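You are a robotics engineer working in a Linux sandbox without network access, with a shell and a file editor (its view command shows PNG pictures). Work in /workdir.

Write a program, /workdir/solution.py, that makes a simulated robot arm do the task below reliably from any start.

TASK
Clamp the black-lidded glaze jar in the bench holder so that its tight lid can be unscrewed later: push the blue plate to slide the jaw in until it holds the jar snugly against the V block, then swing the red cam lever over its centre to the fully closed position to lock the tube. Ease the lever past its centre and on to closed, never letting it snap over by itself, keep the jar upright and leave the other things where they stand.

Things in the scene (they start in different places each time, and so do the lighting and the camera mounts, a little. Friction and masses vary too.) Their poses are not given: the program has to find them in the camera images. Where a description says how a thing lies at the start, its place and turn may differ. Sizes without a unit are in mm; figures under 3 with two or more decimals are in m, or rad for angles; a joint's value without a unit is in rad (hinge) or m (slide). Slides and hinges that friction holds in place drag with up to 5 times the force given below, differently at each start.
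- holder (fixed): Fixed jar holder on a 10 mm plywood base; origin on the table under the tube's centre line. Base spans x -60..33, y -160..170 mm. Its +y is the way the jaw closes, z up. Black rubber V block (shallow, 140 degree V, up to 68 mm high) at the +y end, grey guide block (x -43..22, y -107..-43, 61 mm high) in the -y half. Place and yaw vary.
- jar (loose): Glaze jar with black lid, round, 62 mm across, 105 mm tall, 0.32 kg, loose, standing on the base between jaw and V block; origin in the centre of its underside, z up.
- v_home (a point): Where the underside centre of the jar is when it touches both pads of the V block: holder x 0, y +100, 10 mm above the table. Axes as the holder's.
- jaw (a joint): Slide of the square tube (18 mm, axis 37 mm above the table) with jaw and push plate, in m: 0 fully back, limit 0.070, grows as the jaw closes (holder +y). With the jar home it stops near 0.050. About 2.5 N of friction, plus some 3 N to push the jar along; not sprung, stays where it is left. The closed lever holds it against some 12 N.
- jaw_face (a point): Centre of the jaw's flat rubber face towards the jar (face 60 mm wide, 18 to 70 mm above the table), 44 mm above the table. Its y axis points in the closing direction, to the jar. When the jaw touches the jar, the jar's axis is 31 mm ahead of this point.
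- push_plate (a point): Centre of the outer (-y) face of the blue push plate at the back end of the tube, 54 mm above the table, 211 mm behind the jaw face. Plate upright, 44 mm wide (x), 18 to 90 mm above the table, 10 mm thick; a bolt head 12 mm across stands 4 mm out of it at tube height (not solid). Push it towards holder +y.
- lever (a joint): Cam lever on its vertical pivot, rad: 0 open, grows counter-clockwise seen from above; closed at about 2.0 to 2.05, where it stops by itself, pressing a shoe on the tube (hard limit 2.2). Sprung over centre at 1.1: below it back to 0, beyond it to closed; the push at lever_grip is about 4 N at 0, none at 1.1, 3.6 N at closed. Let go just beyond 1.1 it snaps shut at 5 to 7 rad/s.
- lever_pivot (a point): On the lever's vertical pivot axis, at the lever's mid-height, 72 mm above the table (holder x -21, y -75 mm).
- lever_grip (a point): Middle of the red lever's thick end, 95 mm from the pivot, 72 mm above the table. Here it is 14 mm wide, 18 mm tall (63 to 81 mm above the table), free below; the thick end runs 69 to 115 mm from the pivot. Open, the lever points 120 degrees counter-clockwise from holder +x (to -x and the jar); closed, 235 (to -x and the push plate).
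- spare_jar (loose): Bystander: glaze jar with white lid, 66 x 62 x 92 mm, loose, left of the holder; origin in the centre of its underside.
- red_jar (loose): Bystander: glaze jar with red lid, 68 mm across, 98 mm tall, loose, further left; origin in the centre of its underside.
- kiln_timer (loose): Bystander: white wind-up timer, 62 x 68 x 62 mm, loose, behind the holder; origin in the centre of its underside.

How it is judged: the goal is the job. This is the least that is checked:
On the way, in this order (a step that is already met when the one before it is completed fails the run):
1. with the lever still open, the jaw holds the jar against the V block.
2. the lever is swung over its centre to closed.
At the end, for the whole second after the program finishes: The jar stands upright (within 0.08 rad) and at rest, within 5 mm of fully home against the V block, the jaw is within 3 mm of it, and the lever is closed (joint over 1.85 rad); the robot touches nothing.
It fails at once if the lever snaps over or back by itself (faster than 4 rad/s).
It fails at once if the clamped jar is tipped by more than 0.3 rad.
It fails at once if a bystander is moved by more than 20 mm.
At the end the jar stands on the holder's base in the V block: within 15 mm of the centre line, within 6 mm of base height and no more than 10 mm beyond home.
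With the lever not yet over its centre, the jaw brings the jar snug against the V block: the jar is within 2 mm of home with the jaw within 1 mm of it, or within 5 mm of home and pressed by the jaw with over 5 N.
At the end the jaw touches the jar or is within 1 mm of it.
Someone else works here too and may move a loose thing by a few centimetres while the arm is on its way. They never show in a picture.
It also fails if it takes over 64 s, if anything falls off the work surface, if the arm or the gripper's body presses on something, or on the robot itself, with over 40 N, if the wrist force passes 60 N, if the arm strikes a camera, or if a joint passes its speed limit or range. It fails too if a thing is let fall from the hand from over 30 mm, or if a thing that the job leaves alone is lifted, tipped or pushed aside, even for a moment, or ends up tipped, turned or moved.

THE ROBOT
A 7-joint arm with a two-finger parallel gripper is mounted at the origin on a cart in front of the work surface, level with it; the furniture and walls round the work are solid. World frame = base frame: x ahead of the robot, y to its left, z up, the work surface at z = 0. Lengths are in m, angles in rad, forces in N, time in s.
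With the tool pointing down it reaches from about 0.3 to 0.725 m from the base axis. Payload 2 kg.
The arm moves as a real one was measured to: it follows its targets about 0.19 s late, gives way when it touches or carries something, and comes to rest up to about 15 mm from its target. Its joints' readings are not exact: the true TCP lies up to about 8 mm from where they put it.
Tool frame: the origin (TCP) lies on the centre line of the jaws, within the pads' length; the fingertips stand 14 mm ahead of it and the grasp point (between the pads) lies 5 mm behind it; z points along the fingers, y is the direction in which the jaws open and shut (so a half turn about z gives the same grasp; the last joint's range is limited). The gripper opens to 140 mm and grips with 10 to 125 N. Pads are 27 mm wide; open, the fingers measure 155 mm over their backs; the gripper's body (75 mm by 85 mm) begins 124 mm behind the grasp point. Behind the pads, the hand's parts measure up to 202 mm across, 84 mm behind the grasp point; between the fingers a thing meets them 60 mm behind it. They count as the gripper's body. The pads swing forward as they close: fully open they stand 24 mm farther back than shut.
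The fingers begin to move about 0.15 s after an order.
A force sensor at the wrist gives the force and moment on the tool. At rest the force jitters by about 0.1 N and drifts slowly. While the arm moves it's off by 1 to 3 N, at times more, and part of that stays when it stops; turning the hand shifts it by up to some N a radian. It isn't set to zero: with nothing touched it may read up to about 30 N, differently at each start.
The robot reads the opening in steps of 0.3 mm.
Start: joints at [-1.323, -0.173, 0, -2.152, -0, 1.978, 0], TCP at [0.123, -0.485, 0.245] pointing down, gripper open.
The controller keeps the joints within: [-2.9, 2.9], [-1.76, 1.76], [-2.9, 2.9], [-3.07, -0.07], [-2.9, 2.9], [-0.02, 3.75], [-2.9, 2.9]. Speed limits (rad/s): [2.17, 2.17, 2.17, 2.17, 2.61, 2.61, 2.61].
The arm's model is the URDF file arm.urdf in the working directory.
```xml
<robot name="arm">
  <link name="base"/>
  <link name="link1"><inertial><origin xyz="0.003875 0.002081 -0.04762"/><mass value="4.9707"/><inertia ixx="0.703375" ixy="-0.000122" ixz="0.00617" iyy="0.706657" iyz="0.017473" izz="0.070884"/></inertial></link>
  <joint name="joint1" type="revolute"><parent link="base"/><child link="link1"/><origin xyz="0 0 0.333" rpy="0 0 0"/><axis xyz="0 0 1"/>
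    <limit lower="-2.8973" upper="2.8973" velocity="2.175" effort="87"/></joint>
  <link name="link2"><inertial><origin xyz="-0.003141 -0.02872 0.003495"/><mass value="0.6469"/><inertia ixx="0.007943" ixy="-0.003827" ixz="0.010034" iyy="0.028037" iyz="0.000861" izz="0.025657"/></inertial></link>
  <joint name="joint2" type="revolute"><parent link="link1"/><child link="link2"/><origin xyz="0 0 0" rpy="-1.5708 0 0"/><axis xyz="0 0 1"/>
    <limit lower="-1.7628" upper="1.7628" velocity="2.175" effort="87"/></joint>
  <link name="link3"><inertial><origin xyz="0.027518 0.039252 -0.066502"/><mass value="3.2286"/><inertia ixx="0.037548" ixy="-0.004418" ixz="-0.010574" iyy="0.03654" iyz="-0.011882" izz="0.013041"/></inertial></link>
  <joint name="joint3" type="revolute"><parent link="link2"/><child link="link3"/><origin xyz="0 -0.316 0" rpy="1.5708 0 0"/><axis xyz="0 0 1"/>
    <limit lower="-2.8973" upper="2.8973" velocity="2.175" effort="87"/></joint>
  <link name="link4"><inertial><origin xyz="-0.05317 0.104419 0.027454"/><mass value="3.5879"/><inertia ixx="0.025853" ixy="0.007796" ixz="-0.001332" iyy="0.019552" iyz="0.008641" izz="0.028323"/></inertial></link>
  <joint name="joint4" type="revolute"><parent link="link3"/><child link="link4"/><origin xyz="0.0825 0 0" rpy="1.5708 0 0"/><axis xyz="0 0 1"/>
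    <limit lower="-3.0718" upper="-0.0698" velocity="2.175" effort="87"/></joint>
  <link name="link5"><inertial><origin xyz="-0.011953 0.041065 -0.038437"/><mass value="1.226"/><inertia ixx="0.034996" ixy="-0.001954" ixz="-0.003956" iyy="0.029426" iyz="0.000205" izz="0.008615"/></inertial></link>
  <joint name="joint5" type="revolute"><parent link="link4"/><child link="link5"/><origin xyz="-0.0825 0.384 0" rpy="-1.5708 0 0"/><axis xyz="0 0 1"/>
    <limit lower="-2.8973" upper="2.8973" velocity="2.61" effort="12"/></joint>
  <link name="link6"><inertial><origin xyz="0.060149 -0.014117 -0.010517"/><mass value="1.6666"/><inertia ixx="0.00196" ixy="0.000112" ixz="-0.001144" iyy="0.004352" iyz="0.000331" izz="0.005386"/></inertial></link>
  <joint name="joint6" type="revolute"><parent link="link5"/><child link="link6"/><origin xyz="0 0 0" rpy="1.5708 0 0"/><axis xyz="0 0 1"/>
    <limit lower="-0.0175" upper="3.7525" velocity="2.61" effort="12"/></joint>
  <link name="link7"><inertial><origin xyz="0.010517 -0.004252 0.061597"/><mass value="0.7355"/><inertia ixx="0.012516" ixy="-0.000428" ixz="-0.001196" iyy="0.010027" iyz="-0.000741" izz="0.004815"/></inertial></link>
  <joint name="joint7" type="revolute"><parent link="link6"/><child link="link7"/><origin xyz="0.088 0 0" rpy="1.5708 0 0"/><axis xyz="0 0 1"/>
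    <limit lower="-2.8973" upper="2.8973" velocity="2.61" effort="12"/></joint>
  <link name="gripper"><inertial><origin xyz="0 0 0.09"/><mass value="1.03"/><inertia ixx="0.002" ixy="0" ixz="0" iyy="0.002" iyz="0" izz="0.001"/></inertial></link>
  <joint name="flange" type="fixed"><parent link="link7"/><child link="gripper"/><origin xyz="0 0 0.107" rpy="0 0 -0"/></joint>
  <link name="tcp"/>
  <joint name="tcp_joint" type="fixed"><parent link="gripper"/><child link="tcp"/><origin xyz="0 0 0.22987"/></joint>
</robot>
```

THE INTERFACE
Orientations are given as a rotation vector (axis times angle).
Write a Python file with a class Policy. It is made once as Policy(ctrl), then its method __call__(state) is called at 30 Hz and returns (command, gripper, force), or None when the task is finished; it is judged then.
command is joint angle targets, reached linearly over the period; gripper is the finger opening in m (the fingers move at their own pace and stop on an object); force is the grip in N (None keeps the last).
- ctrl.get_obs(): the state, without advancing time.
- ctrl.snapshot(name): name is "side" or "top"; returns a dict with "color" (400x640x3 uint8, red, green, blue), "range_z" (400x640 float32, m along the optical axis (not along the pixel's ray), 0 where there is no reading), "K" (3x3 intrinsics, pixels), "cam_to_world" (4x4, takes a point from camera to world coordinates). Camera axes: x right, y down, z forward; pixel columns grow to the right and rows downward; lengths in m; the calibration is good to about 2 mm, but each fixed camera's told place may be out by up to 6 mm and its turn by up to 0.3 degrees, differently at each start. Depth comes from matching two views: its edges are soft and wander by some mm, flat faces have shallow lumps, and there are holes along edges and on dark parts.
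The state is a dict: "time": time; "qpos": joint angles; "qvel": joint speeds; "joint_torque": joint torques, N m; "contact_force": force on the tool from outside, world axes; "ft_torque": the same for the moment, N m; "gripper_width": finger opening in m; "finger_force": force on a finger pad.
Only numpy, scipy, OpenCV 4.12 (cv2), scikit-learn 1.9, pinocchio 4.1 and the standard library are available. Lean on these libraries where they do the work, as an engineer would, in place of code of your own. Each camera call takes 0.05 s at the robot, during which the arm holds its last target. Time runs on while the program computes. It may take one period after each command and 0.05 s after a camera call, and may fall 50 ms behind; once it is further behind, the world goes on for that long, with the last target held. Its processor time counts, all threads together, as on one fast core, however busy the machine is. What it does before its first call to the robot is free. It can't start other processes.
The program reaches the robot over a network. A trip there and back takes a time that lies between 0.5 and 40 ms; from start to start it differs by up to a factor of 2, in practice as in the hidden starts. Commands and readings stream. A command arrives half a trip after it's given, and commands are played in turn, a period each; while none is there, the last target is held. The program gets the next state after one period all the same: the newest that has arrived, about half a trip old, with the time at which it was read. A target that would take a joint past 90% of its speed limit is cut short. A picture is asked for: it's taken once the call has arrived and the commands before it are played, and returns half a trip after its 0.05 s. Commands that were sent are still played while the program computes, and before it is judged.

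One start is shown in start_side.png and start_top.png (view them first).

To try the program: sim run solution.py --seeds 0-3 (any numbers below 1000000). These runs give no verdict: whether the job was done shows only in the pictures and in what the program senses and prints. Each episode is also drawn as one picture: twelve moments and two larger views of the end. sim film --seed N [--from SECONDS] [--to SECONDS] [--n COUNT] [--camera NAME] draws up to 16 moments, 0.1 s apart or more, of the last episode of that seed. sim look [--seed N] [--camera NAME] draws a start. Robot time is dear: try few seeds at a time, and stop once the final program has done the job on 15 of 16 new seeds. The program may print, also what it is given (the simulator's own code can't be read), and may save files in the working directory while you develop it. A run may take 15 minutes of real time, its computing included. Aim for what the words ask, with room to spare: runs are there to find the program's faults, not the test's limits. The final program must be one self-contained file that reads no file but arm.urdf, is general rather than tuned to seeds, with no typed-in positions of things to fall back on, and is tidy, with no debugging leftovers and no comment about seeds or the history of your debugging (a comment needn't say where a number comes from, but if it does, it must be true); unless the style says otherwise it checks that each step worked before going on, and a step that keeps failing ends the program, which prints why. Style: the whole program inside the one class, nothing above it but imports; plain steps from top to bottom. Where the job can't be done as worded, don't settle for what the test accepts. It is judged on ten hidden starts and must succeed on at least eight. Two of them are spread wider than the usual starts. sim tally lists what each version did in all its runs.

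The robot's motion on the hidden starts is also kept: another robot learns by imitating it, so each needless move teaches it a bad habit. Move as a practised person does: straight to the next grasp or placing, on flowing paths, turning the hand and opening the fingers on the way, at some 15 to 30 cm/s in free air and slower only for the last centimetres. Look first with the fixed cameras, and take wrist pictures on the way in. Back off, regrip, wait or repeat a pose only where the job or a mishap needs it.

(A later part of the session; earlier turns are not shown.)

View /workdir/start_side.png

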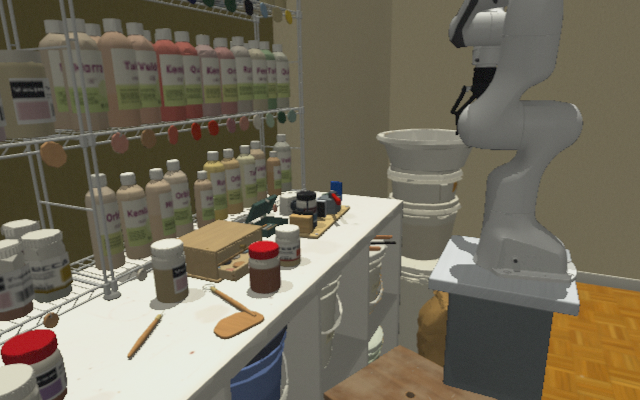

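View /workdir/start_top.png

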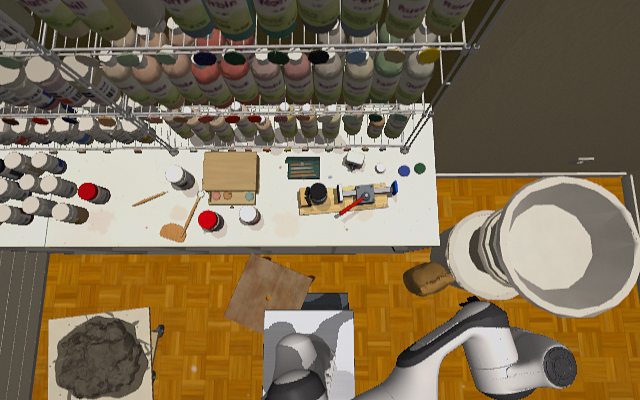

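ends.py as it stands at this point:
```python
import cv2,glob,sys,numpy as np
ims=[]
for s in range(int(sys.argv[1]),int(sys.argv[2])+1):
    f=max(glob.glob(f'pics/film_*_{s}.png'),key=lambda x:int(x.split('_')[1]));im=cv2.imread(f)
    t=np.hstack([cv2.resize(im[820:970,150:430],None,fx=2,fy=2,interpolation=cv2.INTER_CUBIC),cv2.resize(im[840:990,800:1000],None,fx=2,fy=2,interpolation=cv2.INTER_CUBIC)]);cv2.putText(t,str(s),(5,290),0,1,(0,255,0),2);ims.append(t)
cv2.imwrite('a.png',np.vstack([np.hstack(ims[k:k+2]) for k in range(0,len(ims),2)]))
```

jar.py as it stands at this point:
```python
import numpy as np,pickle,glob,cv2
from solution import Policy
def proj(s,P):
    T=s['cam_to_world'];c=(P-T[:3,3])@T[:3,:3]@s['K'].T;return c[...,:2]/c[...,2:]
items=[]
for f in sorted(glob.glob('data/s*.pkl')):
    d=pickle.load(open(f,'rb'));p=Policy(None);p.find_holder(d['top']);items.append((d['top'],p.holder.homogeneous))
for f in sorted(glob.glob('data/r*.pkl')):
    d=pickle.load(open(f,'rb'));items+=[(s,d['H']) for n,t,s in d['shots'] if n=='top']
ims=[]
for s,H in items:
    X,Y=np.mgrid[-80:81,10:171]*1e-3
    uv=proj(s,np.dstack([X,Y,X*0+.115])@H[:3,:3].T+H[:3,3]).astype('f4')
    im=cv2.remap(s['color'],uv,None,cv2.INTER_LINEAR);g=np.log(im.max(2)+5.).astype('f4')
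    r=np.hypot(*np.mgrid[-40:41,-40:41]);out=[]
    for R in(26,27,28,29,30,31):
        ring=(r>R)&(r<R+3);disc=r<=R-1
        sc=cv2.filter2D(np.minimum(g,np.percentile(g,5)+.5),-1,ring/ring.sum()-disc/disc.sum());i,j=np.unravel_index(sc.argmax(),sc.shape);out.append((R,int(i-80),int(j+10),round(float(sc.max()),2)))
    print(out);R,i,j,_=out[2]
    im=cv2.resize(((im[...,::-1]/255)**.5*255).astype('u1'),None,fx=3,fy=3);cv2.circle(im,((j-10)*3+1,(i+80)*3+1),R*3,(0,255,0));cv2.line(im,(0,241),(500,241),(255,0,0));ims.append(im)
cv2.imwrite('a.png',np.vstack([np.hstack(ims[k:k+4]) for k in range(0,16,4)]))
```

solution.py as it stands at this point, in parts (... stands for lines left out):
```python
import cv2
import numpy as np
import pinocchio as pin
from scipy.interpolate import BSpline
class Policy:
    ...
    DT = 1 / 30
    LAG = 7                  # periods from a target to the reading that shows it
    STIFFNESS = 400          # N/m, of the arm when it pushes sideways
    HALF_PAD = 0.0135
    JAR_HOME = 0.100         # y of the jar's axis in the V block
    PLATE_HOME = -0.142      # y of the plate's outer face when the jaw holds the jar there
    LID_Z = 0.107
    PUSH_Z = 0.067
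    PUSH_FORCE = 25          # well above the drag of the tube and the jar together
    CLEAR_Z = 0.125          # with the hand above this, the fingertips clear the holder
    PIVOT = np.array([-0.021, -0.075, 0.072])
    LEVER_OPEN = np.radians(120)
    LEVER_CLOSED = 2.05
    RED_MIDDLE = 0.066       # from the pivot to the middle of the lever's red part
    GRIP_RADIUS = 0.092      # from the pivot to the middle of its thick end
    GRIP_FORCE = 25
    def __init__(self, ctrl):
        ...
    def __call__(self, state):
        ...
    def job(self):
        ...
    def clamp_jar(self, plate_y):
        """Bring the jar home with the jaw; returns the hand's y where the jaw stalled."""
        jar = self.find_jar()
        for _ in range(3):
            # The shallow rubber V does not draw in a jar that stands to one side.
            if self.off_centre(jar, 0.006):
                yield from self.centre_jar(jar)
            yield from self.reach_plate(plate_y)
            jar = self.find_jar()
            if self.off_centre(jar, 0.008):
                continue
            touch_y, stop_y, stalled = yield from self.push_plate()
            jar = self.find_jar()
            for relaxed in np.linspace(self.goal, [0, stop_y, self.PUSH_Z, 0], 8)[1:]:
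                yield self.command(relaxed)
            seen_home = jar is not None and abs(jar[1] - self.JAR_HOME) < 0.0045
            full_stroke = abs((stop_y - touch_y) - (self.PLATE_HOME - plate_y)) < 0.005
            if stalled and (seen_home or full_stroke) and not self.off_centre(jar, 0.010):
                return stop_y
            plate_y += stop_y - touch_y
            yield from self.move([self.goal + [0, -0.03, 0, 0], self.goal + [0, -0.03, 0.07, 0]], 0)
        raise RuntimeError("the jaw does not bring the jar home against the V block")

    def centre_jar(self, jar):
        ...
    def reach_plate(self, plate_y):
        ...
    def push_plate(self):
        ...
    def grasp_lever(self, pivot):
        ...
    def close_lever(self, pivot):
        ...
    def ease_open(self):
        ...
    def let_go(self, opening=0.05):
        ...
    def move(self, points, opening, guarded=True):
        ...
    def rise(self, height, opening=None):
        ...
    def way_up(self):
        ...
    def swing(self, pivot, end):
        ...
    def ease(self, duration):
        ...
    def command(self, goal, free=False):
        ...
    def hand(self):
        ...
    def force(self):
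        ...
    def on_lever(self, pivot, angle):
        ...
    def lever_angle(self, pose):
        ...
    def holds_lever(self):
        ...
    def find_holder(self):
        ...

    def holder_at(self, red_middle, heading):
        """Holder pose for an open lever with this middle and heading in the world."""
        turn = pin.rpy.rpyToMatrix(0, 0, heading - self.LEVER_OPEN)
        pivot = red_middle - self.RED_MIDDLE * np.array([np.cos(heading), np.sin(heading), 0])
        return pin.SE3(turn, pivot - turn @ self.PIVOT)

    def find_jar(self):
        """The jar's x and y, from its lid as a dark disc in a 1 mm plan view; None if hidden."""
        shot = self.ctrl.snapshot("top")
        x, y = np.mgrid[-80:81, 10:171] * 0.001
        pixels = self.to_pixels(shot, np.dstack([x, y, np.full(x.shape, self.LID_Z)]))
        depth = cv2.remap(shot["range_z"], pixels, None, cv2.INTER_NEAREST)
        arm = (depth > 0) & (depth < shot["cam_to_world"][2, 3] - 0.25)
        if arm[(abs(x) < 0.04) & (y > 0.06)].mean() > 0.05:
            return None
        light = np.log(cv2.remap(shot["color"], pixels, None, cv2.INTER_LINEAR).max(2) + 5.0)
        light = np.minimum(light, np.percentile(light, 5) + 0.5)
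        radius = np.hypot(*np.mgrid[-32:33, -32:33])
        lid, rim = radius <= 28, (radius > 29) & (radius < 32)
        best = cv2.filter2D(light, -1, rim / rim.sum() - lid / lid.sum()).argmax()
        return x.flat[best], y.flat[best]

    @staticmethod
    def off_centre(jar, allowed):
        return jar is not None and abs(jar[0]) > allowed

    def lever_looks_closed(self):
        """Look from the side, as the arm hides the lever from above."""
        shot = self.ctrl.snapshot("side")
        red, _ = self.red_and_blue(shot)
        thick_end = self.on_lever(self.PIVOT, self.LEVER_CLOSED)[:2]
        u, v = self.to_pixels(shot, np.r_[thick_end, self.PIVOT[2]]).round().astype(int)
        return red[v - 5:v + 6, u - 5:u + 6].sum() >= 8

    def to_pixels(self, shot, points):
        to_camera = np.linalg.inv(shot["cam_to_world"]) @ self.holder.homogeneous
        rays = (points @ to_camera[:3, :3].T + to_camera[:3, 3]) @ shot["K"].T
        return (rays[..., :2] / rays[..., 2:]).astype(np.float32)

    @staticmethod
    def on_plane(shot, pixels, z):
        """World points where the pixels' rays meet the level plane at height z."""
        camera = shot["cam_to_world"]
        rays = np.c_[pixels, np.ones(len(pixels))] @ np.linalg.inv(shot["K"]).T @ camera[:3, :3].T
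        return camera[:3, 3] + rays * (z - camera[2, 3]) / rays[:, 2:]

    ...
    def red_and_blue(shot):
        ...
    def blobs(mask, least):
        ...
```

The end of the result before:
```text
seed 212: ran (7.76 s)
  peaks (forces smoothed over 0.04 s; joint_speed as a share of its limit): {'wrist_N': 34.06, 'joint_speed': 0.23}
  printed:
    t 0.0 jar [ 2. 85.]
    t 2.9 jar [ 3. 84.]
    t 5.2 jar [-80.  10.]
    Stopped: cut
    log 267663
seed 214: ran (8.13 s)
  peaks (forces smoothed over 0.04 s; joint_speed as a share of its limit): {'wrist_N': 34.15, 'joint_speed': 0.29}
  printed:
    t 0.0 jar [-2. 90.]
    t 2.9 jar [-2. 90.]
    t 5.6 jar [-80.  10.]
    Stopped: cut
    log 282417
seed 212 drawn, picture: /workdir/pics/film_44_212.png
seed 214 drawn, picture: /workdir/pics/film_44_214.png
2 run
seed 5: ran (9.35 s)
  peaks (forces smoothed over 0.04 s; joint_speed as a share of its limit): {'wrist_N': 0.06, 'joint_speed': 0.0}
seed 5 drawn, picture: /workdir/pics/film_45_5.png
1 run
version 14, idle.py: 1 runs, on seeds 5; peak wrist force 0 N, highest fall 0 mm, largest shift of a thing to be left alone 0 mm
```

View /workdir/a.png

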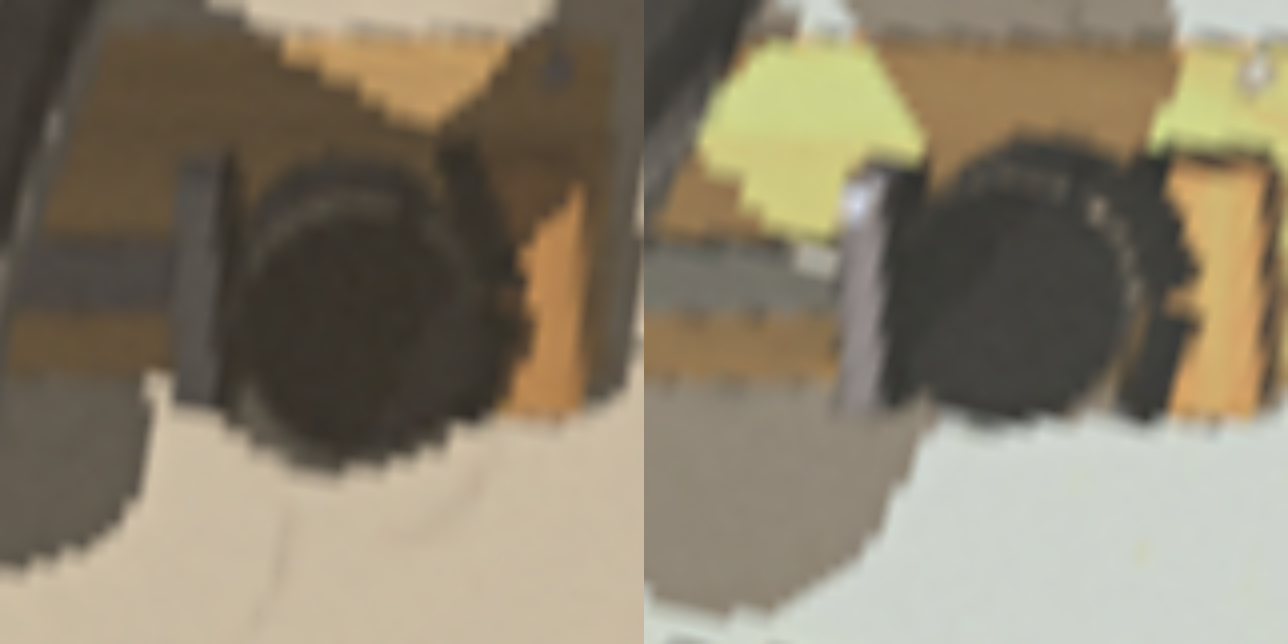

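```bash
cd /workdir; sim tally | tail -2; python - <<'E'
s=open('solution.py').read()
s=s.replace('''        best = cv2.filter2D(light, -1, rim / rim.sum() - lid / lid.sum()).argmax()
''','''        contrast = cv2.filter2D(light, -1, rim / rim.sum() - lid / lid.sum())
        standing_room = (x > -0.05) & (x < 0.033) & (y > 0.045) & (y < 0.108)
        best = np.where(standing_room, contrast, -np.inf).argmax()
''')
s=s.replace('''            seen_home = jar is not None and abs(jar[1] - self.JAR_HOME) < 0.0045
            full_stroke = abs((stop_y - touch_y) - (self.PLATE_HOME - plate_y)) < 0.005
            if stalled and (seen_home or full_stroke) and not self.off_centre(jar, 0.010):
''','''            seen_home = jar is not None and abs(jar[0]) < 0.010 and jar[1] > self.JAR_HOME - 0.0045
            full_stroke = -0.003 < (stop_y - touch_y) - (self.PLATE_HOME - plate_y) < 0.006
            if stalled and (seen_home or full_stroke) and not self.off_centre(jar, 0.014):
''')
open('solution.py','w').write(s)
E
python - <<'E'
import glob,pickle,numpy as np,pinocchio as pin
from solution import Policy
class C:
    def snapshot(s,n): return s.s
c=C();p=Policy(c)
for f in sorted(glob.glob('data/r*.pkl')):
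    d=pickle.load(open(f,'rb'));p.holder=pin.SE3(d['H']);o=[]
    for n,t,c.s in d['shots']:
        if n=='top': r=p.find_jar();o.append(None if r is None else tuple(round(v*1e3) for v in r))
    print(f,o)
E
```

```text
version 13, dev.py: 2 runs, on seeds 212,214; peak wrist force 34 N, highest fall 0 mm, largest shift of a thing to be left alone 0 mm
version 14, idle.py: 1 runs, on seeds 5; peak wrist force 0 N, highest fall 0 mm, largest shift of a thing to be left alone 0 mm
data/r267663.pkl [(2, 85), (2, 85), (3, 84), (7, 89)]
data/r273914.pkl [(-5, 84), (-5, 96)]
data/r282417.pkl [(-2, 90), (-2, 90), (-2, 90), (-4, 101)]
data/r283577.pkl [(-4, 86), (-4, 97)]
data/r297305.pkl [(-1, 90), (-1, 100)]
data/r297529.pkl [(0, 89), (0, 89), (1, 100), (1, 100)]
data/r298827.pkl [(-2, 91), (-1, 101)]
data/r303799.pkl [(-20, 72), (-20, 71), (-20, 72), (-20, 94), (1, 94), (0, 100)]
```

```bash
cd /workdir; cat > j2.py <<'E'
import glob,pickle,numpy as np,pinocchio as pin,cv2
from solution import Policy
class C:
    def snapshot(s,n): return s.s
c=C();p=Policy(c)
def f(shot,R,eps):
    x, y = np.mgrid[-80:81, 10:171] * 0.001
    pixels = p.to_pixels(shot, np.dstack([x, y, np.full(x.shape, .107)]))
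    light=np.log(cv2.remap(shot['color'].mean(2),pixels,None,1)+5)
    g=np.array(np.gradient(cv2.GaussianBlur(light,(0,0),1)));g/=np.hypot(*g)+eps
    o=np.mgrid[-33:34,-33:34];r=np.hypot(*o);rim=abs(r-R)<2
    sc=sum(cv2.filter2D(a,-1,b*rim/R/rim.sum()) for a,b in zip(g,o))
    sc=np.where((x > -0.05) & (x < 0.033) & (y > 0.045) & (y < 0.108),sc,-1);b=sc.argmax()
    sec=sc[np.hypot(x-x.flat[b],y-y.flat[b])>.007].max()
    return '(%3d %3d %.2f %.2f)'%(round(x.flat[b]*1e3),round(y.flat[b]*1e3),sc.max(),sec)
def row(n): print(n[-10:],np.round(np.array(p.find_jar())*1e3),*[f(c.s,R,e) for R,e in((28,.01),(29,.01),(29,.03),(30,.01))])
for fn in sorted(glob.glob('data/r*.pkl')):
    d=pickle.load(open(fn,'rb'));p.holder=pin.SE3(d['H'])
    for n,t,c.s in d['shots']:
        if n=='top': row(fn)
c.s=pickle.load(open('data/s298827.pkl','rb'))['top']
for fn in sorted(glob.glob('looks/*.png')):
    c.s['color']=cv2.imread(fn)[...,::-1].copy();p.holder,_=p.find_holder();row(fn)
d=pickle.load(open('data/r297529.pkl','rb'));o=[]
for cam in('top','side'):
    S=[s['color'][130:310,170:400,::-1] for n,t,s in d['shots'] if n==cam];o.append(np.hstack([S[0],S[-1],np.clip(cv2.absdiff(S[0],S[-1])*4.,0,255).astype('u1')]))
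cv2.imwrite('a.png',cv2.resize(np.vstack(o),None,fx=2.5,fy=2.5))
E
python j2.py
```

View /workdir/a.png

```text
267663.pkl [ 2. 85.] (  2  85 0.75 0.46) (  2  85 0.80 0.46) (  2  85 0.65 0.37) (  3  85 0.79 0.46)
267663.pkl [ 2. 85.] (  2  85 0.75 0.48) (  2  85 0.81 0.45) (  2  85 0.65 0.37) (  2  85 0.80 0.48)
267663.pkl [ 3. 84.] (  2  85 0.67 0.52) (  2  85 0.76 0.52) (  2  85 0.60 0.40) (  2  85 0.78 0.52)
267663.pkl [ 7. 89.] ( 12  90 0.49 0.48) (  4  99 0.49 0.47) (  9  91 0.39 0.39) (  5 103 0.49 0.46)
273914.pkl [-5. 84.] ( -4  84 0.80 0.56) ( -4  84 0.86 0.56) ( -4  84 0.78 0.50) ( -4  85 0.87 0.55)
273914.pkl [-5. 96.] ( -5  96 0.49 0.35) ( -5  96 0.51 0.37) ( -5  96 0.47 0.33) ( -4  99 0.51 0.40)
282417.pkl [-2. 90.] ( -2  90 0.76 0.56) ( -2  90 0.83 0.58) ( -2  90 0.69 0.49) ( -2  89 0.84 0.58)
282417.pkl [-2. 90.] ( -2  90 0.76 0.54) ( -2  90 0.83 0.54) ( -2  90 0.69 0.47) ( -2  89 0.85 0.57)
282417.pkl [-2. 90.] ( -3  90 0.77 0.55) ( -2  90 0.84 0.54) ( -2  90 0.70 0.47) ( -2  89 0.85 0.56)
282417.pkl [ -4. 101.] ( -4 101 0.60 0.43) ( -4 100 0.68 0.44) ( -4 100 0.54 0.35) ( -3  99 0.69 0.37)
283577.pkl [-4. 86.] ( -4  86 0.76 0.46) ( -3  86 0.80 0.51) ( -3  86 0.72 0.44) ( -3  86 0.77 0.50)
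283577.pkl [-4. 97.] ( -3  97 0.74 0.42) ( -3  97 0.65 0.37) ( -3  98 0.59 0.33) ( -2  99 0.52 0.39)
297305.pkl [-1. 90.] (  0  90 0.85 0.52) (  0  90 0.90 0.57) (  0  90 0.82 0.50) (  1  90 0.89 0.57)
297305.pkl [ -1. 100.] ( -1  99 0.55 0.33) (  0  99 0.57 0.32) (  0  99 0.52 0.30) (  1  98 0.54 0.37)
297529.pkl [ 0. 89.] (  1  88 0.73 0.51) (  1  88 0.73 0.52) (  1  88 0.66 0.44) (  2  88 0.67 0.54)
297529.pkl [ 0. 89.] (  1  88 0.69 0.52) (  1  88 0.71 0.54) (  1  89 0.65 0.45) (  1  89 0.66 0.54)
297529.pkl [  1. 100.] (  2  99 0.66 0.46) (  2 100 0.69 0.50) (  2 100 0.62 0.43) (  3 101 0.71 0.49)
297529.pkl [  1. 100.] (  2  99 0.66 0.46) (  2 101 0.67 0.45) (  2 100 0.61 0.40) (  3 102 0.71 0.47)
298827.pkl [-2. 91.] ( -2  91 0.80 0.53) ( -1  90 0.81 0.58) ( -2  91 0.74 0.52) ( -1  91 0.76 0.61)
298827.pkl [ -1. 101.] ( -1 101 0.60 0.38) (  0 102 0.62 0.40) (  0 102 0.56 0.36) (  1 103 0.59 0.44)
303799.pkl [-20.  72.] (-19  72 0.79 0.52) (-19  72 0.85 0.53) (-19  72 0.73 0.44) (-19  71 0.86 0.53)
303799.pkl [-20.  71.] (-20  71 0.81 0.50) (-19  71 0.86 0.53) (-19  71 0.74 0.45) (-18  71 0.86 0.54)
303799.pkl [-20.  72.] (-20  71 0.78 0.51) (-19  72 0.85 0.50) (-19  72 0.73 0.43) (-19  71 0.86 0.53)
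303799.pkl [-20.  94.] (-20  94 0.53 0.47) (-21  90 0.65 0.37) (-21  90 0.53 0.32) (-21  90 0.71 0.39)
303799.pkl [ 1. 94.] (  1  93 0.62 0.41) (  1  92 0.65 0.39) (  1  92 0.56 0.33) (  1  90 0.69 0.34)
303799.pkl [  0. 100.] (  1  98 0.56 0.38) (  1  97 0.62 0.33) (  1  98 0.51 0.32) (  0  97 0.65 0.34)
ks/102.png [-20.  72.] (-20  72 0.80 0.52) (-19  72 0.86 0.55) (-19  72 0.73 0.45) (-19  72 0.86 0.56)
ks/200.png [-1. 82.] (  0  82 0.84 0.57) (  0  82 0.90 0.57) (  0  82 0.83 0.49) (  0  82 0.90 0.59)
ks/201.png [ 0. 91.] (  0  91 0.91 0.56) (  0  90 0.91 0.60) (  0  91 0.83 0.53) (  1  90 0.88 0.60)
ks/202.png [ 1. 85.] (  1  86 0.85 0.52) (  1  85 0.93 0.54) (  1  85 0.85 0.46) (  2  85 0.93 0.51)
ks/203.png [-1. 93.] ( -2  94 0.87 0.54) ( -2  93 0.92 0.59) ( -2  93 0.85 0.48) ( -1  93 0.92 0.58)
ks/204.png [-1. 95.] ( -1  94 0.64 0.52) ( -1  96 0.69 0.56) ( -1  95 0.64 0.48) (  0  96 0.74 0.57)
ks/205.png [-2. 92.] ( -2  92 0.86 0.54) ( -2  92 0.93 0.53) ( -2  92 0.87 0.47) ( -2  92 0.93 0.59)
ks/206.png [ 1. 91.] (  1  91 0.69 0.43) (  2  91 0.71 0.49) (  2  91 0.63 0.38) (  2  91 0.68 0.51)
ks/207.png [-2. 91.] ( -2  91 0.88 0.43) ( -2  90 0.89 0.46) ( -1  90 0.81 0.37) (  0  90 0.85 0.44)
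ks/208.png [ 2. 84.] (  3  84 0.87 0.53) (  3  84 0.90 0.58) (  3  84 0.82 0.48) (  4  84 0.90 0.56)
ks/209.png [ 2. 86.] (  2  86 0.75 0.57) (  2  86 0.85 0.55) (  2  86 0.73 0.45) (  3  86 0.87 0.53)
ks/210.png [ 0. 91.] (  0  91 0.88 0.57) (  0  91 0.93 0.52) (  0  91 0.85 0.47) (  1  90 0.91 0.54)
ks/211.png [-1. 84.] ( -1  84 0.91 0.46) (  0  84 0.92 0.45) (  0  84 0.84 0.38) (  1  84 0.90 0.46)
ks/212.png [ 2. 85.] (  2  85 0.77 0.48) (  2  85 0.81 0.49) (  2  85 0.66 0.39) (  3  85 0.78 0.45)
ks/213.png [-3. 87.] ( -3  87 0.70 0.49) ( -3  87 0.78 0.53) ( -3  87 0.65 0.46) ( -3  87 0.79 0.56)
ks/214.png [-1. 90.] ( -1  90 0.73 0.51) ( -1  90 0.82 0.55) ( -1  90 0.68 0.48) (  0  90 0.84 0.58)
ks/215.png [ 0. 95.] (  0  95 0.81 0.40) (  0  95 0.91 0.38) (  0  95 0.83 0.33) (  0  95 0.93 0.34)
ks/216.png [-3. 83.] ( -3  83 0.90 0.55) ( -2  83 0.93 0.61) ( -2  83 0.86 0.53) ( -1  83 0.92 0.62)
ks/217.png [ 0. 91.] (  1  91 0.67 0.59) (  2  91 0.64 0.60) (  1  91 0.58 0.55) (-11  83 0.61 0.61)
ks/218.png [-5. 93.] ( -4  92 0.89 0.53) ( -4  92 0.90 0.51) ( -4  92 0.81 0.46) ( -3  92 0.87 0.51)
ks/219.png [-3. 89.] ( -4  90 0.70 0.44) ( -4  91 0.78 0.45) ( -4  91 0.61 0.33) ( -3  90 0.80 0.41)
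ks/220.png [ 2. 92.] (  2  92 0.79 0.55) (  2  91 0.83 0.54) (  2  91 0.67 0.44) (  3  91 0.80 0.51)
ks/221.png [-2. 82.] ( -2  82 0.85 0.51) ( -1  81 0.88 0.55) ( -1  81 0.75 0.47) ( -1  81 0.87 0.58)
ks/222.png [ 2. 90.] (  1  89 0.77 0.52) (  1  90 0.85 0.55) (  2  89 0.71 0.46) (  2  89 0.85 0.52)
ks/223.png [-2. 88.] ( -2  88 0.92 0.49) ( -1  88 0.92 0.53) ( -1  88 0.84 0.48) (  0  88 0.90 0.55)
ks/224.png [ 2. 88.] (  2  88 0.80 0.53) (  2  88 0.87 0.53) (  2  88 0.74 0.45) (  3  88 0.89 0.55)
ks/225.png [ 2. 86.] (  3  86 0.83 0.61) (  3  86 0.85 0.63) (  3  86 0.78 0.55) (  4  86 0.82 0.64)
ks/226.png [-3. 90.] ( -2  90 0.71 0.51) ( -2  90 0.73 0.56) ( -2  90 0.64 0.48) ( -1  90 0.72 0.58)
ks/227.png [ 3. 84.] (  3  84 0.82 0.53) (  3  84 0.89 0.55) (  3  84 0.77 0.43) (  3  84 0.90 0.54)
ks/228.png [ 4. 84.] (  4  84 0.79 0.54) (  5  84 0.87 0.59) (  5  84 0.74 0.47) (  5  84 0.88 0.57)
ks/229.png [ 0. 89.] (  0  89 0.84 0.48) (  0  89 0.90 0.52) (  0  89 0.79 0.44) (  1  89 0.91 0.56)
ks/230.png [ 2. 90.] (  2  90 0.85 0.50) (  2  90 0.90 0.52) (  2  90 0.81 0.46) (  3  89 0.90 0.54)
ks/231.png [-2. 94.] ( -1  94 0.71 0.57) ( -1  94 0.72 0.51) ( -1  94 0.64 0.43) ( -1  94 0.70 0.40)
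ks/232.png [-2. 89.] ( -2  89 0.90 0.58) ( -1  89 0.92 0.60) ( -1  89 0.84 0.54) ( -1  88 0.91 0.60)
ks/233.png [ 0. 90.] (  0  90 0.77 0.50) (  0  90 0.87 0.51) (  0  90 0.79 0.42) (  0  90 0.88 0.52)
ks/234.png [-1. 90.] ( -1  90 0.90 0.61) ( -1  90 0.94 0.64) ( -1  90 0.88 0.57) ( -1  90 0.94 0.65)
ks/235.png [ 1. 90.] (  1  90 0.82 0.51) (  1  89 0.84 0.49) (  1  90 0.71 0.41) (  2  89 0.82 0.53)
ks/236.png [-1. 83.] ( -1  82 0.86 0.57) (  0  82 0.90 0.55) (  0  82 0.81 0.51) (  1  82 0.89 0.57)
ks/237.png [-2. 88.] ( -1  88 0.83 0.56) ( -1  88 0.89 0.53) ( -1  88 0.81 0.47) (  0  88 0.88 0.51)
ks/238.png [ 0. 92.] (  0  91 0.87 0.51) (  0  91 0.91 0.54) (  0  91 0.83 0.44) (  1  91 0.90 0.53)
ks/239.png [-4. 94.] ( -4  95 0.68 0.49) ( -3  94 0.71 0.55) ( -3  94 0.64 0.46) ( -3  95 0.68 0.55)
```

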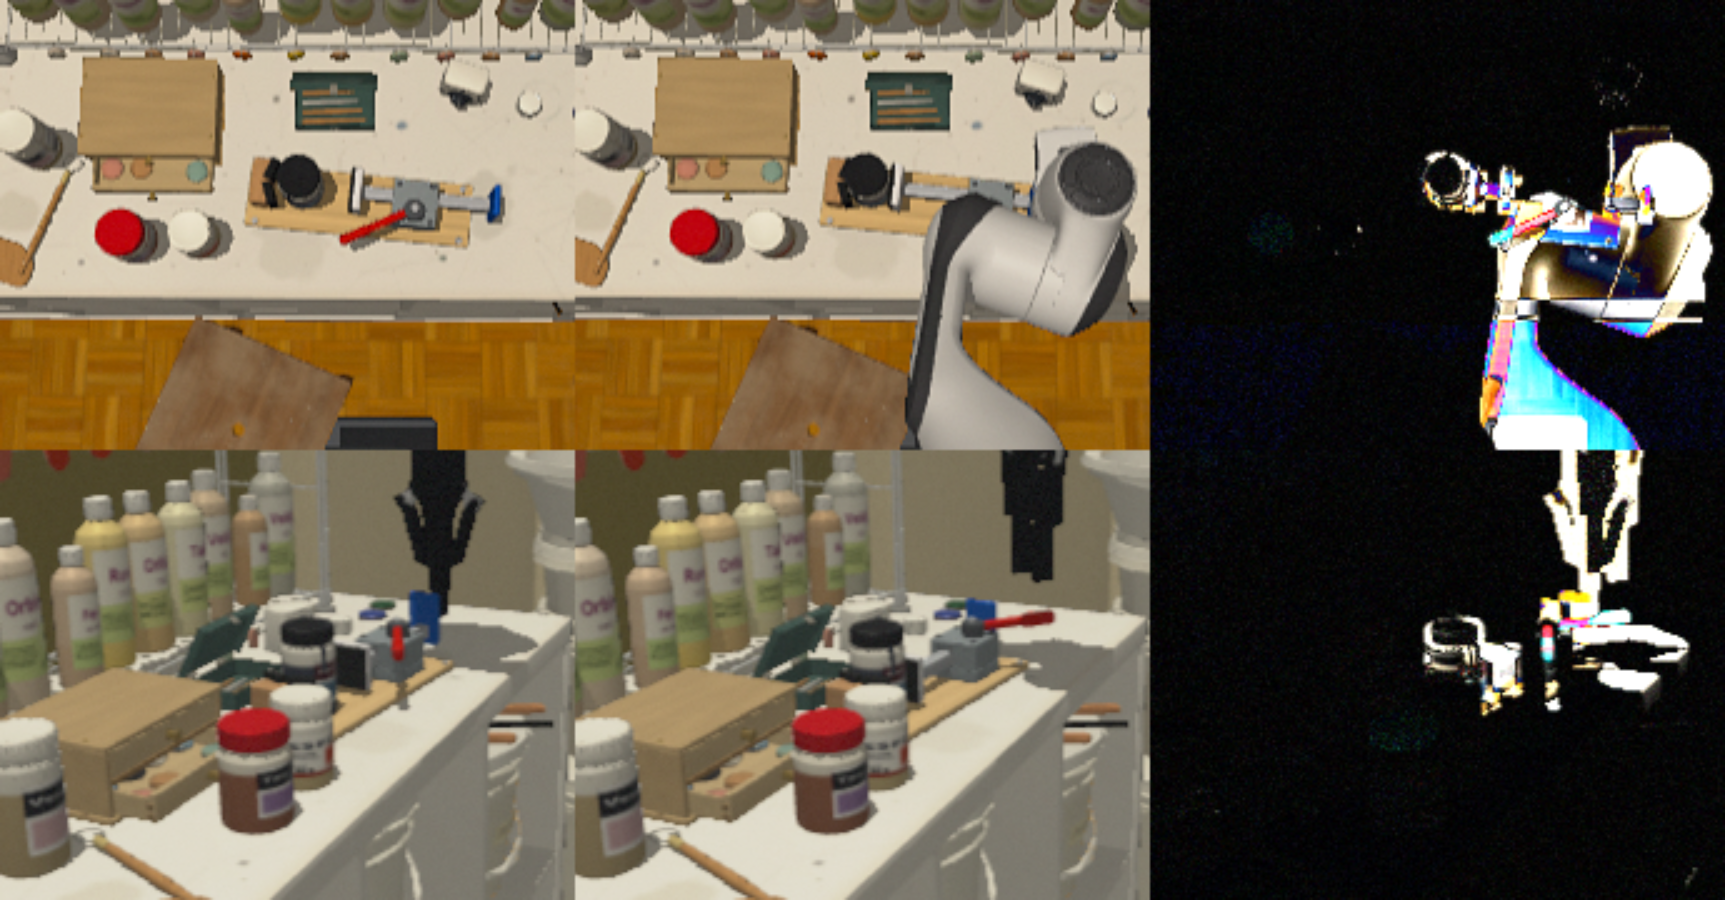

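```bash
cd /workdir; python - <<'E'
s=open('solution.py').read()
i=s.index("    def find_jar(");j=s.index("    @staticmethod\n    def off_centre")
s=s[:i]+'''    def find_jar(self):
        """The jar's x and y, from a 1 mm plan view of its lid.

        The lid is sought both as a dark disc and as a round edge. Where the two disagree,
        the arm or its shadow hides it, and the answer is None.
        """
        shot = self.ctrl.snapshot("top")
        x, y = np.mgrid[-80:81, 10:171] * 0.001
        pixels = self.to_pixels(shot, np.dstack([x, y, np.full(x.shape, self.LID_Z)]))
        plan = cv2.remap(shot["color"].astype(np.float32), pixels, None, cv2.INTER_LINEAR) + 5
        offsets = np.mgrid[-32:33, -32:33]
        radius = np.hypot(*offsets)
        lid, edge, around = radius <= 28, abs(radius - 29) < 2, (radius > 29) & (radius < 32)

        light = np.log(plan.max(2))
        light = np.minimum(light, np.percentile(light, 5) + 0.5)
        dark_disc = cv2.filter2D(light, -1, around / around.sum() - lid / lid.sum())
        slopes = np.array(np.gradient(cv2.GaussianBlur(np.log(plan.mean(2)), (0, 0), 1)))
        slopes /= np.hypot(*slopes) + 0.01
        round_edge = sum(cv2.filter2D(slopes[i], -1, offsets[i] * edge / edge.sum()) for i in (0, 1))

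        room = (x > -0.05) & (x < 0.033) & (y > 0.045) & (y < 0.108)  # where it can stand
        places = np.c_[x[room], y[room]]
        by_disc, by_edge = places[dark_disc[room].argmax()], places[round_edge[room].argmax()]
        return (by_disc + by_edge) / 2 if np.linalg.norm(by_disc - by_edge) < 0.005 else None

'''+s[j:]
i=s.index("            seen_home =");j=s.index("                return stop_y")
s=s[:i]+'''            seen_home = jar is not None and abs(jar[1] - self.JAR_HOME) < 0.0045
            full_stroke = abs((stop_y - touch_y) - (self.PLATE_HOME - plate_y)) < 0.005
            if stalled and (seen_home or full_stroke) and not self.off_centre(jar, 0.012):
'''+s[j:]
open('solution.py','w').write(s)
E
sed -i 's/^def row.*/def row(n):\n    r=p.find_jar();print(None if r is None else np.round(r*1e3).astype(int),end=" ")/' j2.py; python j2.py; echo
sim run solution.py --seeds 102,212,214 | grep -v drawn
```

```text
[ 2 85] [ 2 85] [ 2 84] None [-5 84] [-5 96] [-2 90] [-2 90] [-2 90] [ -4 100] [-4 86] [-4 97] [ 0 90] [  0 100] [ 0 88] [ 0 88] [  2 100] [  2 100] [-2 90] [  0 102] [-20  72] [-20  71] [-20  72] [-20  92] [ 1 93] [ 0 98] [-20  72] [ 0 82] [ 0 90] [ 1 85] [-2 93] [-1 96] [-2 92] [ 2 91] [-2 90] [ 2 84] [ 2 86] [ 0 91] [ 0 84] [ 2 85] [-3 87] [-1 90] [ 0 95] [-2 83] [ 1 91] [-5 92] [-4 90] [ 2 92] [-2 82] [ 2 90] [-2 88] [ 2 88] [ 2 86] [-2 90] [ 3 84] [ 5 84] [ 0 89] [ 2 90] [-2 94] [-2 89] [ 0 90] [-1 90] [ 1 90] [ 0 82] [-2 88] [ 0 92] [-4 94] 
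seed 102: ran (18.09 s)
  peaks (forces smoothed over 0.04 s; joint_speed as a share of its limit): {'wrist_N': 35.3, 'joint_speed': 0.6}
  printed:
    The jar is clamped and the lever is closed.
seed 212: ran (13.13 s)
  peaks (forces smoothed over 0.04 s; joint_speed as a share of its limit): {'wrist_N': 34.06, 'joint_speed': 0.61}
  printed:
    The jar is clamped and the lever is closed.
seed 214: ran (13.5 s)
  peaks (forces smoothed over 0.04 s; joint_speed as a share of its limit): {'wrist_N': 34.15, 'joint_speed': 0.58}
  printed:
    The jar is clamped and the lever is closed.
3 run
```

```bash
cd /workdir; sim run solution.py --seeds 500-507 | grep -v -e drawn -e printed; python ends.py 500 507
```

View /workdir/a.png

```text
seed 500: ran (12.87 s)
  peaks (forces smoothed over 0.04 s; joint_speed as a share of its limit): {'wrist_N': 32.65, 'joint_speed': 0.63}
    The jar is clamped and the lever is closed.
seed 501: ran (13.02 s)
  peaks (forces smoothed over 0.04 s; joint_speed as a share of its limit): {'wrist_N': 33.09, 'joint_speed': 0.61}
    The jar is clamped and the lever is closed.
seed 502: ran (12.81 s)
  peaks (forces smoothed over 0.04 s; joint_speed as a share of its limit): {'wrist_N': 34.21, 'joint_speed': 0.6}
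    The jar is clamped and the lever is closed.
seed 503: ran (13.06 s)
  peaks (forces smoothed over 0.04 s; joint_speed as a share of its limit): {'wrist_N': 33.18, 'joint_speed': 0.59}
    The jar is clamped and the lever is closed.
seed 504: ran (13.17 s)
  peaks (forces smoothed over 0.04 s; joint_speed as a share of its limit): {'wrist_N': 33.09, 'joint_speed': 0.59}
    The jar is clamped and the lever is closed.
seed 505: ran (13.0 s)
  peaks (forces smoothed over 0.04 s; joint_speed as a share of its limit): {'wrist_N': 33.19, 'joint_speed': 0.62}
    The jar is clamped and the lever is closed.
seed 506: ran (12.61 s)
  peaks (forces smoothed over 0.04 s; joint_speed as a share of its limit): {'wrist_N': 33.68, 'joint_speed': 0.59}
    The jar is clamped and the lever is closed.
seed 507: ran (12.39 s)
  peaks (forces smoothed over 0.04 s; joint_speed as a share of its limit): {'wrist_N': 34.03, 'joint_speed': 0.59}
    The jar is clamped and the lever is closed.
8 run
```

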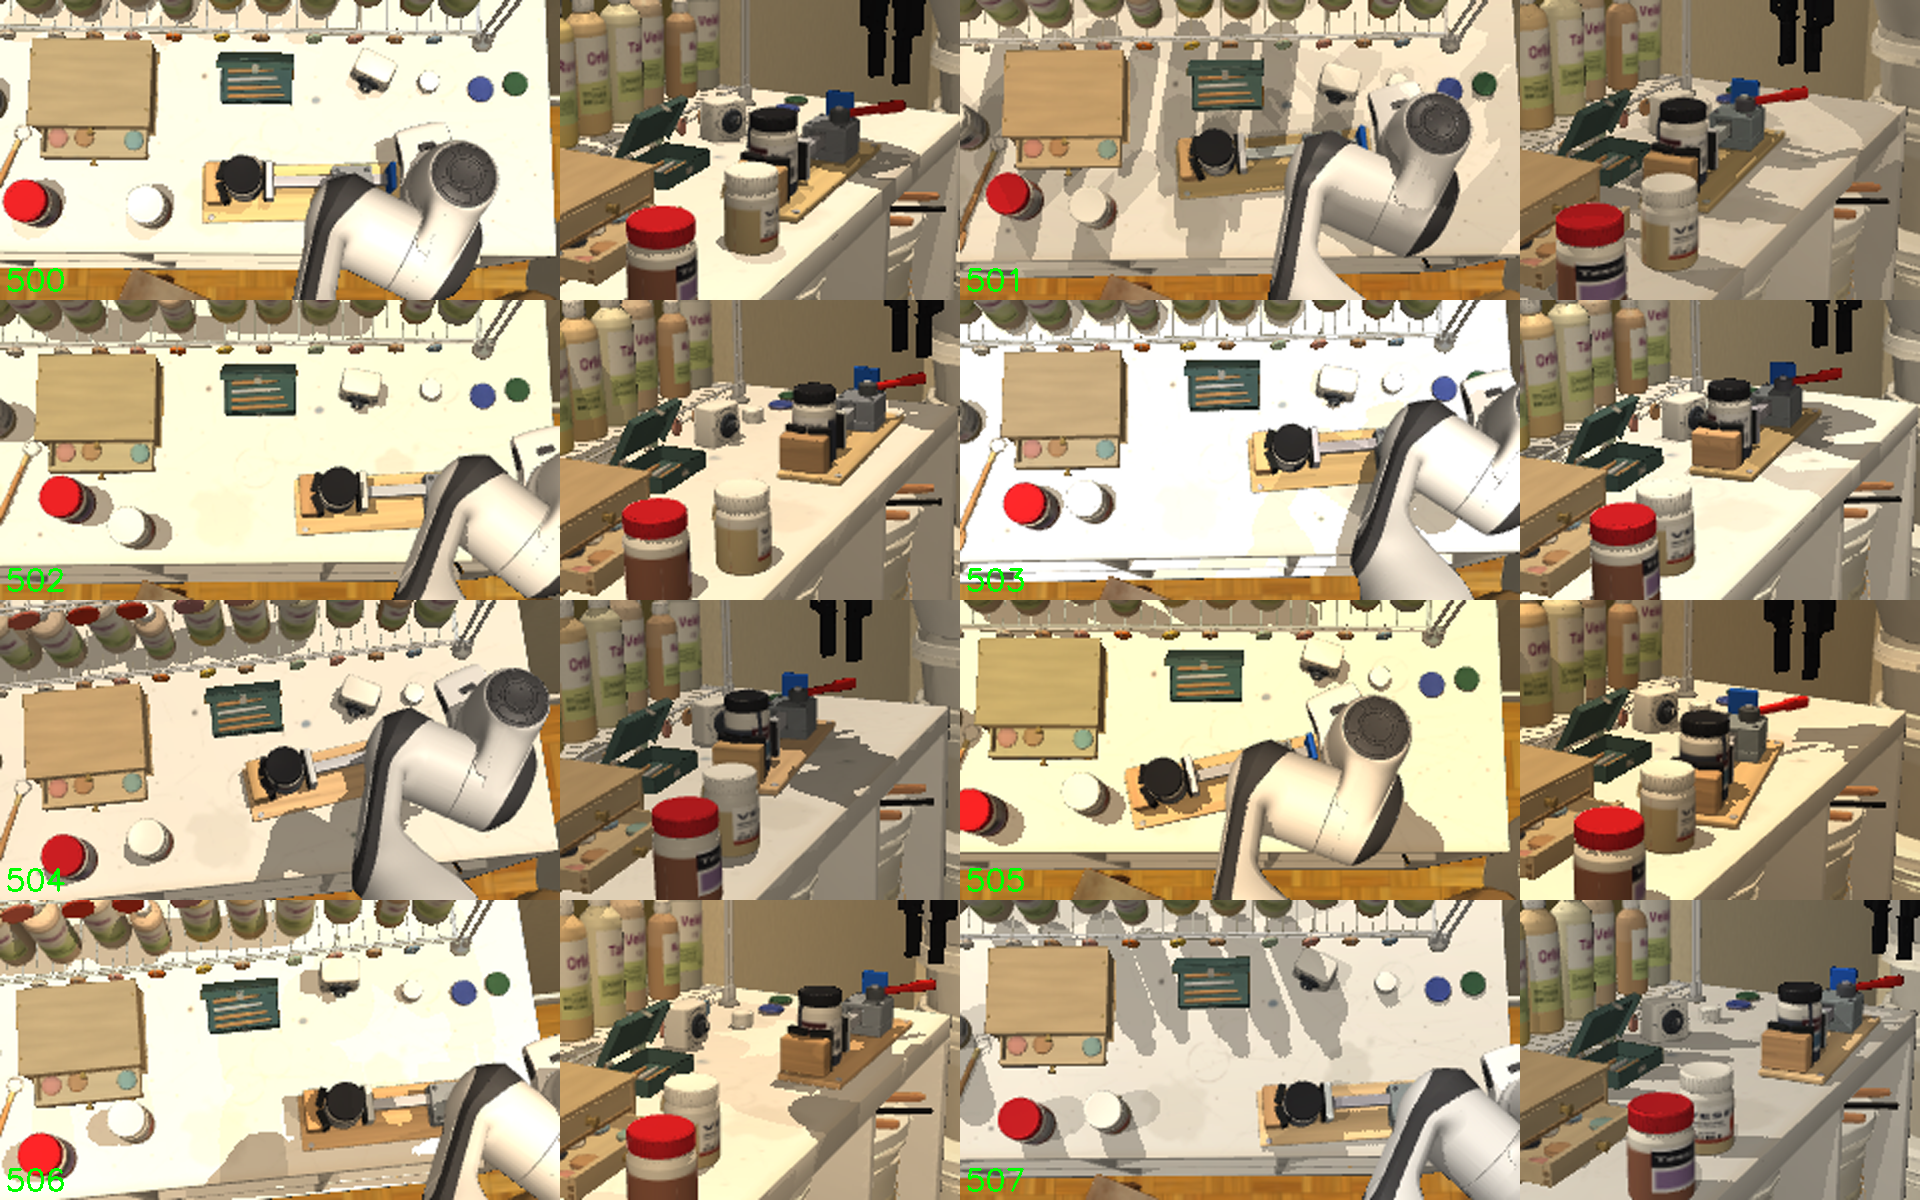

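```bash
cd /workdir; sim run solution.py --seeds 508-515 | grep -v -e drawn -e printed; python ends.py 508 515; sim tally | tail -1; rm -f t1.py t2.py t3.py dev.py idle.py probe.py o.txt
```

View /workdir/a.png

```text
seed 508: ran (12.44 s)
  peaks (forces smoothed over 0.04 s; joint_speed as a share of its limit): {'wrist_N': 33.4, 'joint_speed': 0.6}
    The jar is clamped and the lever is closed.
seed 509: ran (12.97 s)
  peaks (forces smoothed over 0.04 s; joint_speed as a share of its limit): {'wrist_N': 34.38, 'joint_speed': 0.62}
    The jar is clamped and the lever is closed.
seed 510: ran (12.85 s)
  peaks (forces smoothed over 0.04 s; joint_speed as a share of its limit): {'wrist_N': 32.65, 'joint_speed': 0.6}
    The jar is clamped and the lever is closed.
seed 511: ran (13.02 s)
  peaks (forces smoothed over 0.04 s; joint_speed as a share of its limit): {'wrist_N': 33.76, 'joint_speed': 0.59}
    The jar is clamped and the lever is closed.
seed 512: ran (13.19 s)
  peaks (forces smoothed over 0.04 s; joint_speed as a share of its limit): {'wrist_N': 32.43, 'joint_speed': 0.61}
    The jar is clamped and the lever is closed.
seed 513: ran (13.19 s)
  peaks (forces smoothed over 0.04 s; joint_speed as a share of its limit): {'wrist_N': 32.67, 'joint_speed': 0.62}
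    The jar is clamped and the lever is closed.
seed 514: ran (12.97 s)
  peaks (forces smoothed over 0.04 s; joint_speed as a share of its limit): {'wrist_N': 34.52, 'joint_speed': 0.62}
    The jar is clamped and the lever is closed.
seed 515: ran (13.37 s)
  peaks (forces smoothed over 0.04 s; joint_speed as a share of its limit): {'wrist_N': 33.95, 'joint_speed': 0.59}
    The jar is clamped and the lever is closed.
8 run
version 15, solution.py as it stands: 19 runs, on seeds 102,212,214,500-515; peak wrist force 35 N, highest fall 0 mm, largest shift of a thing to be left alone 2 mm
```

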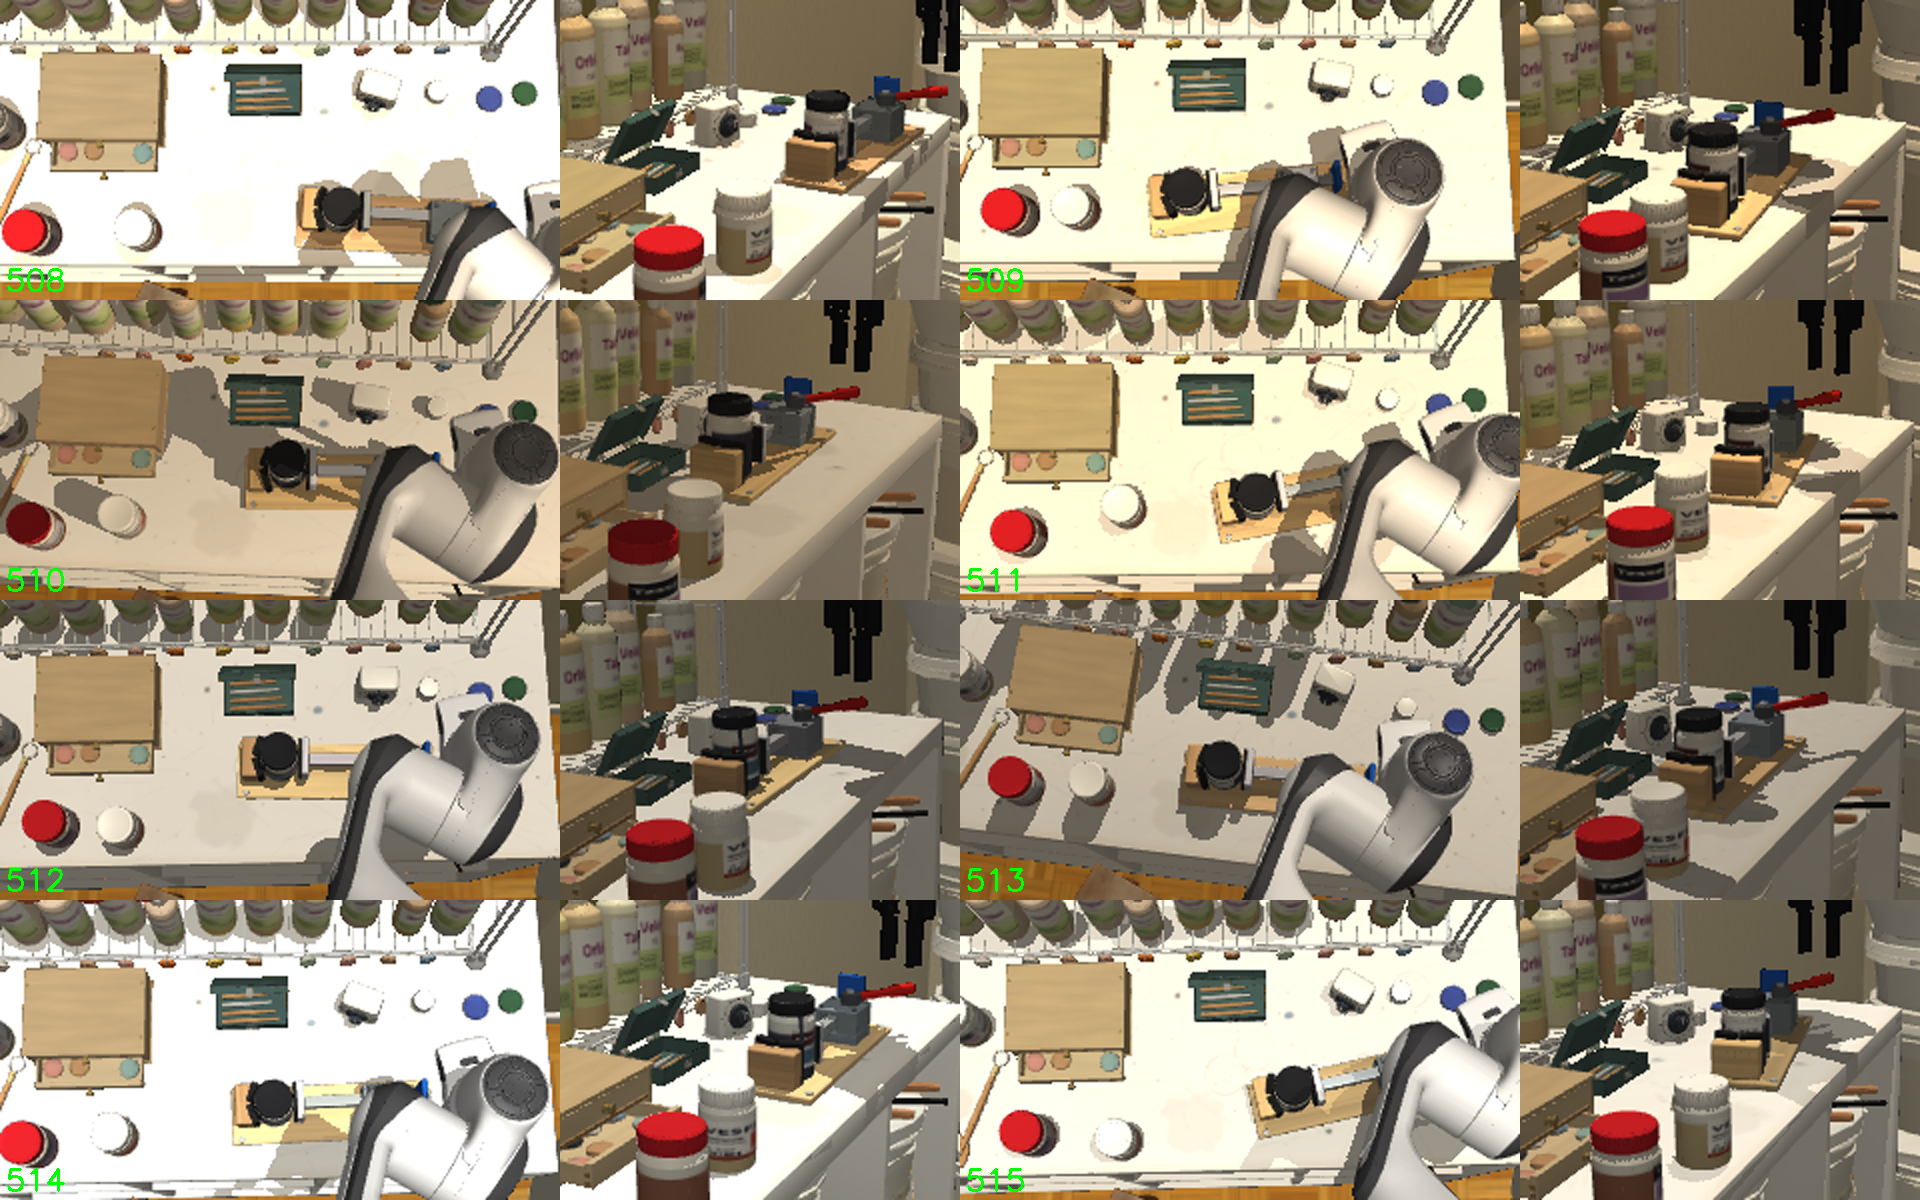

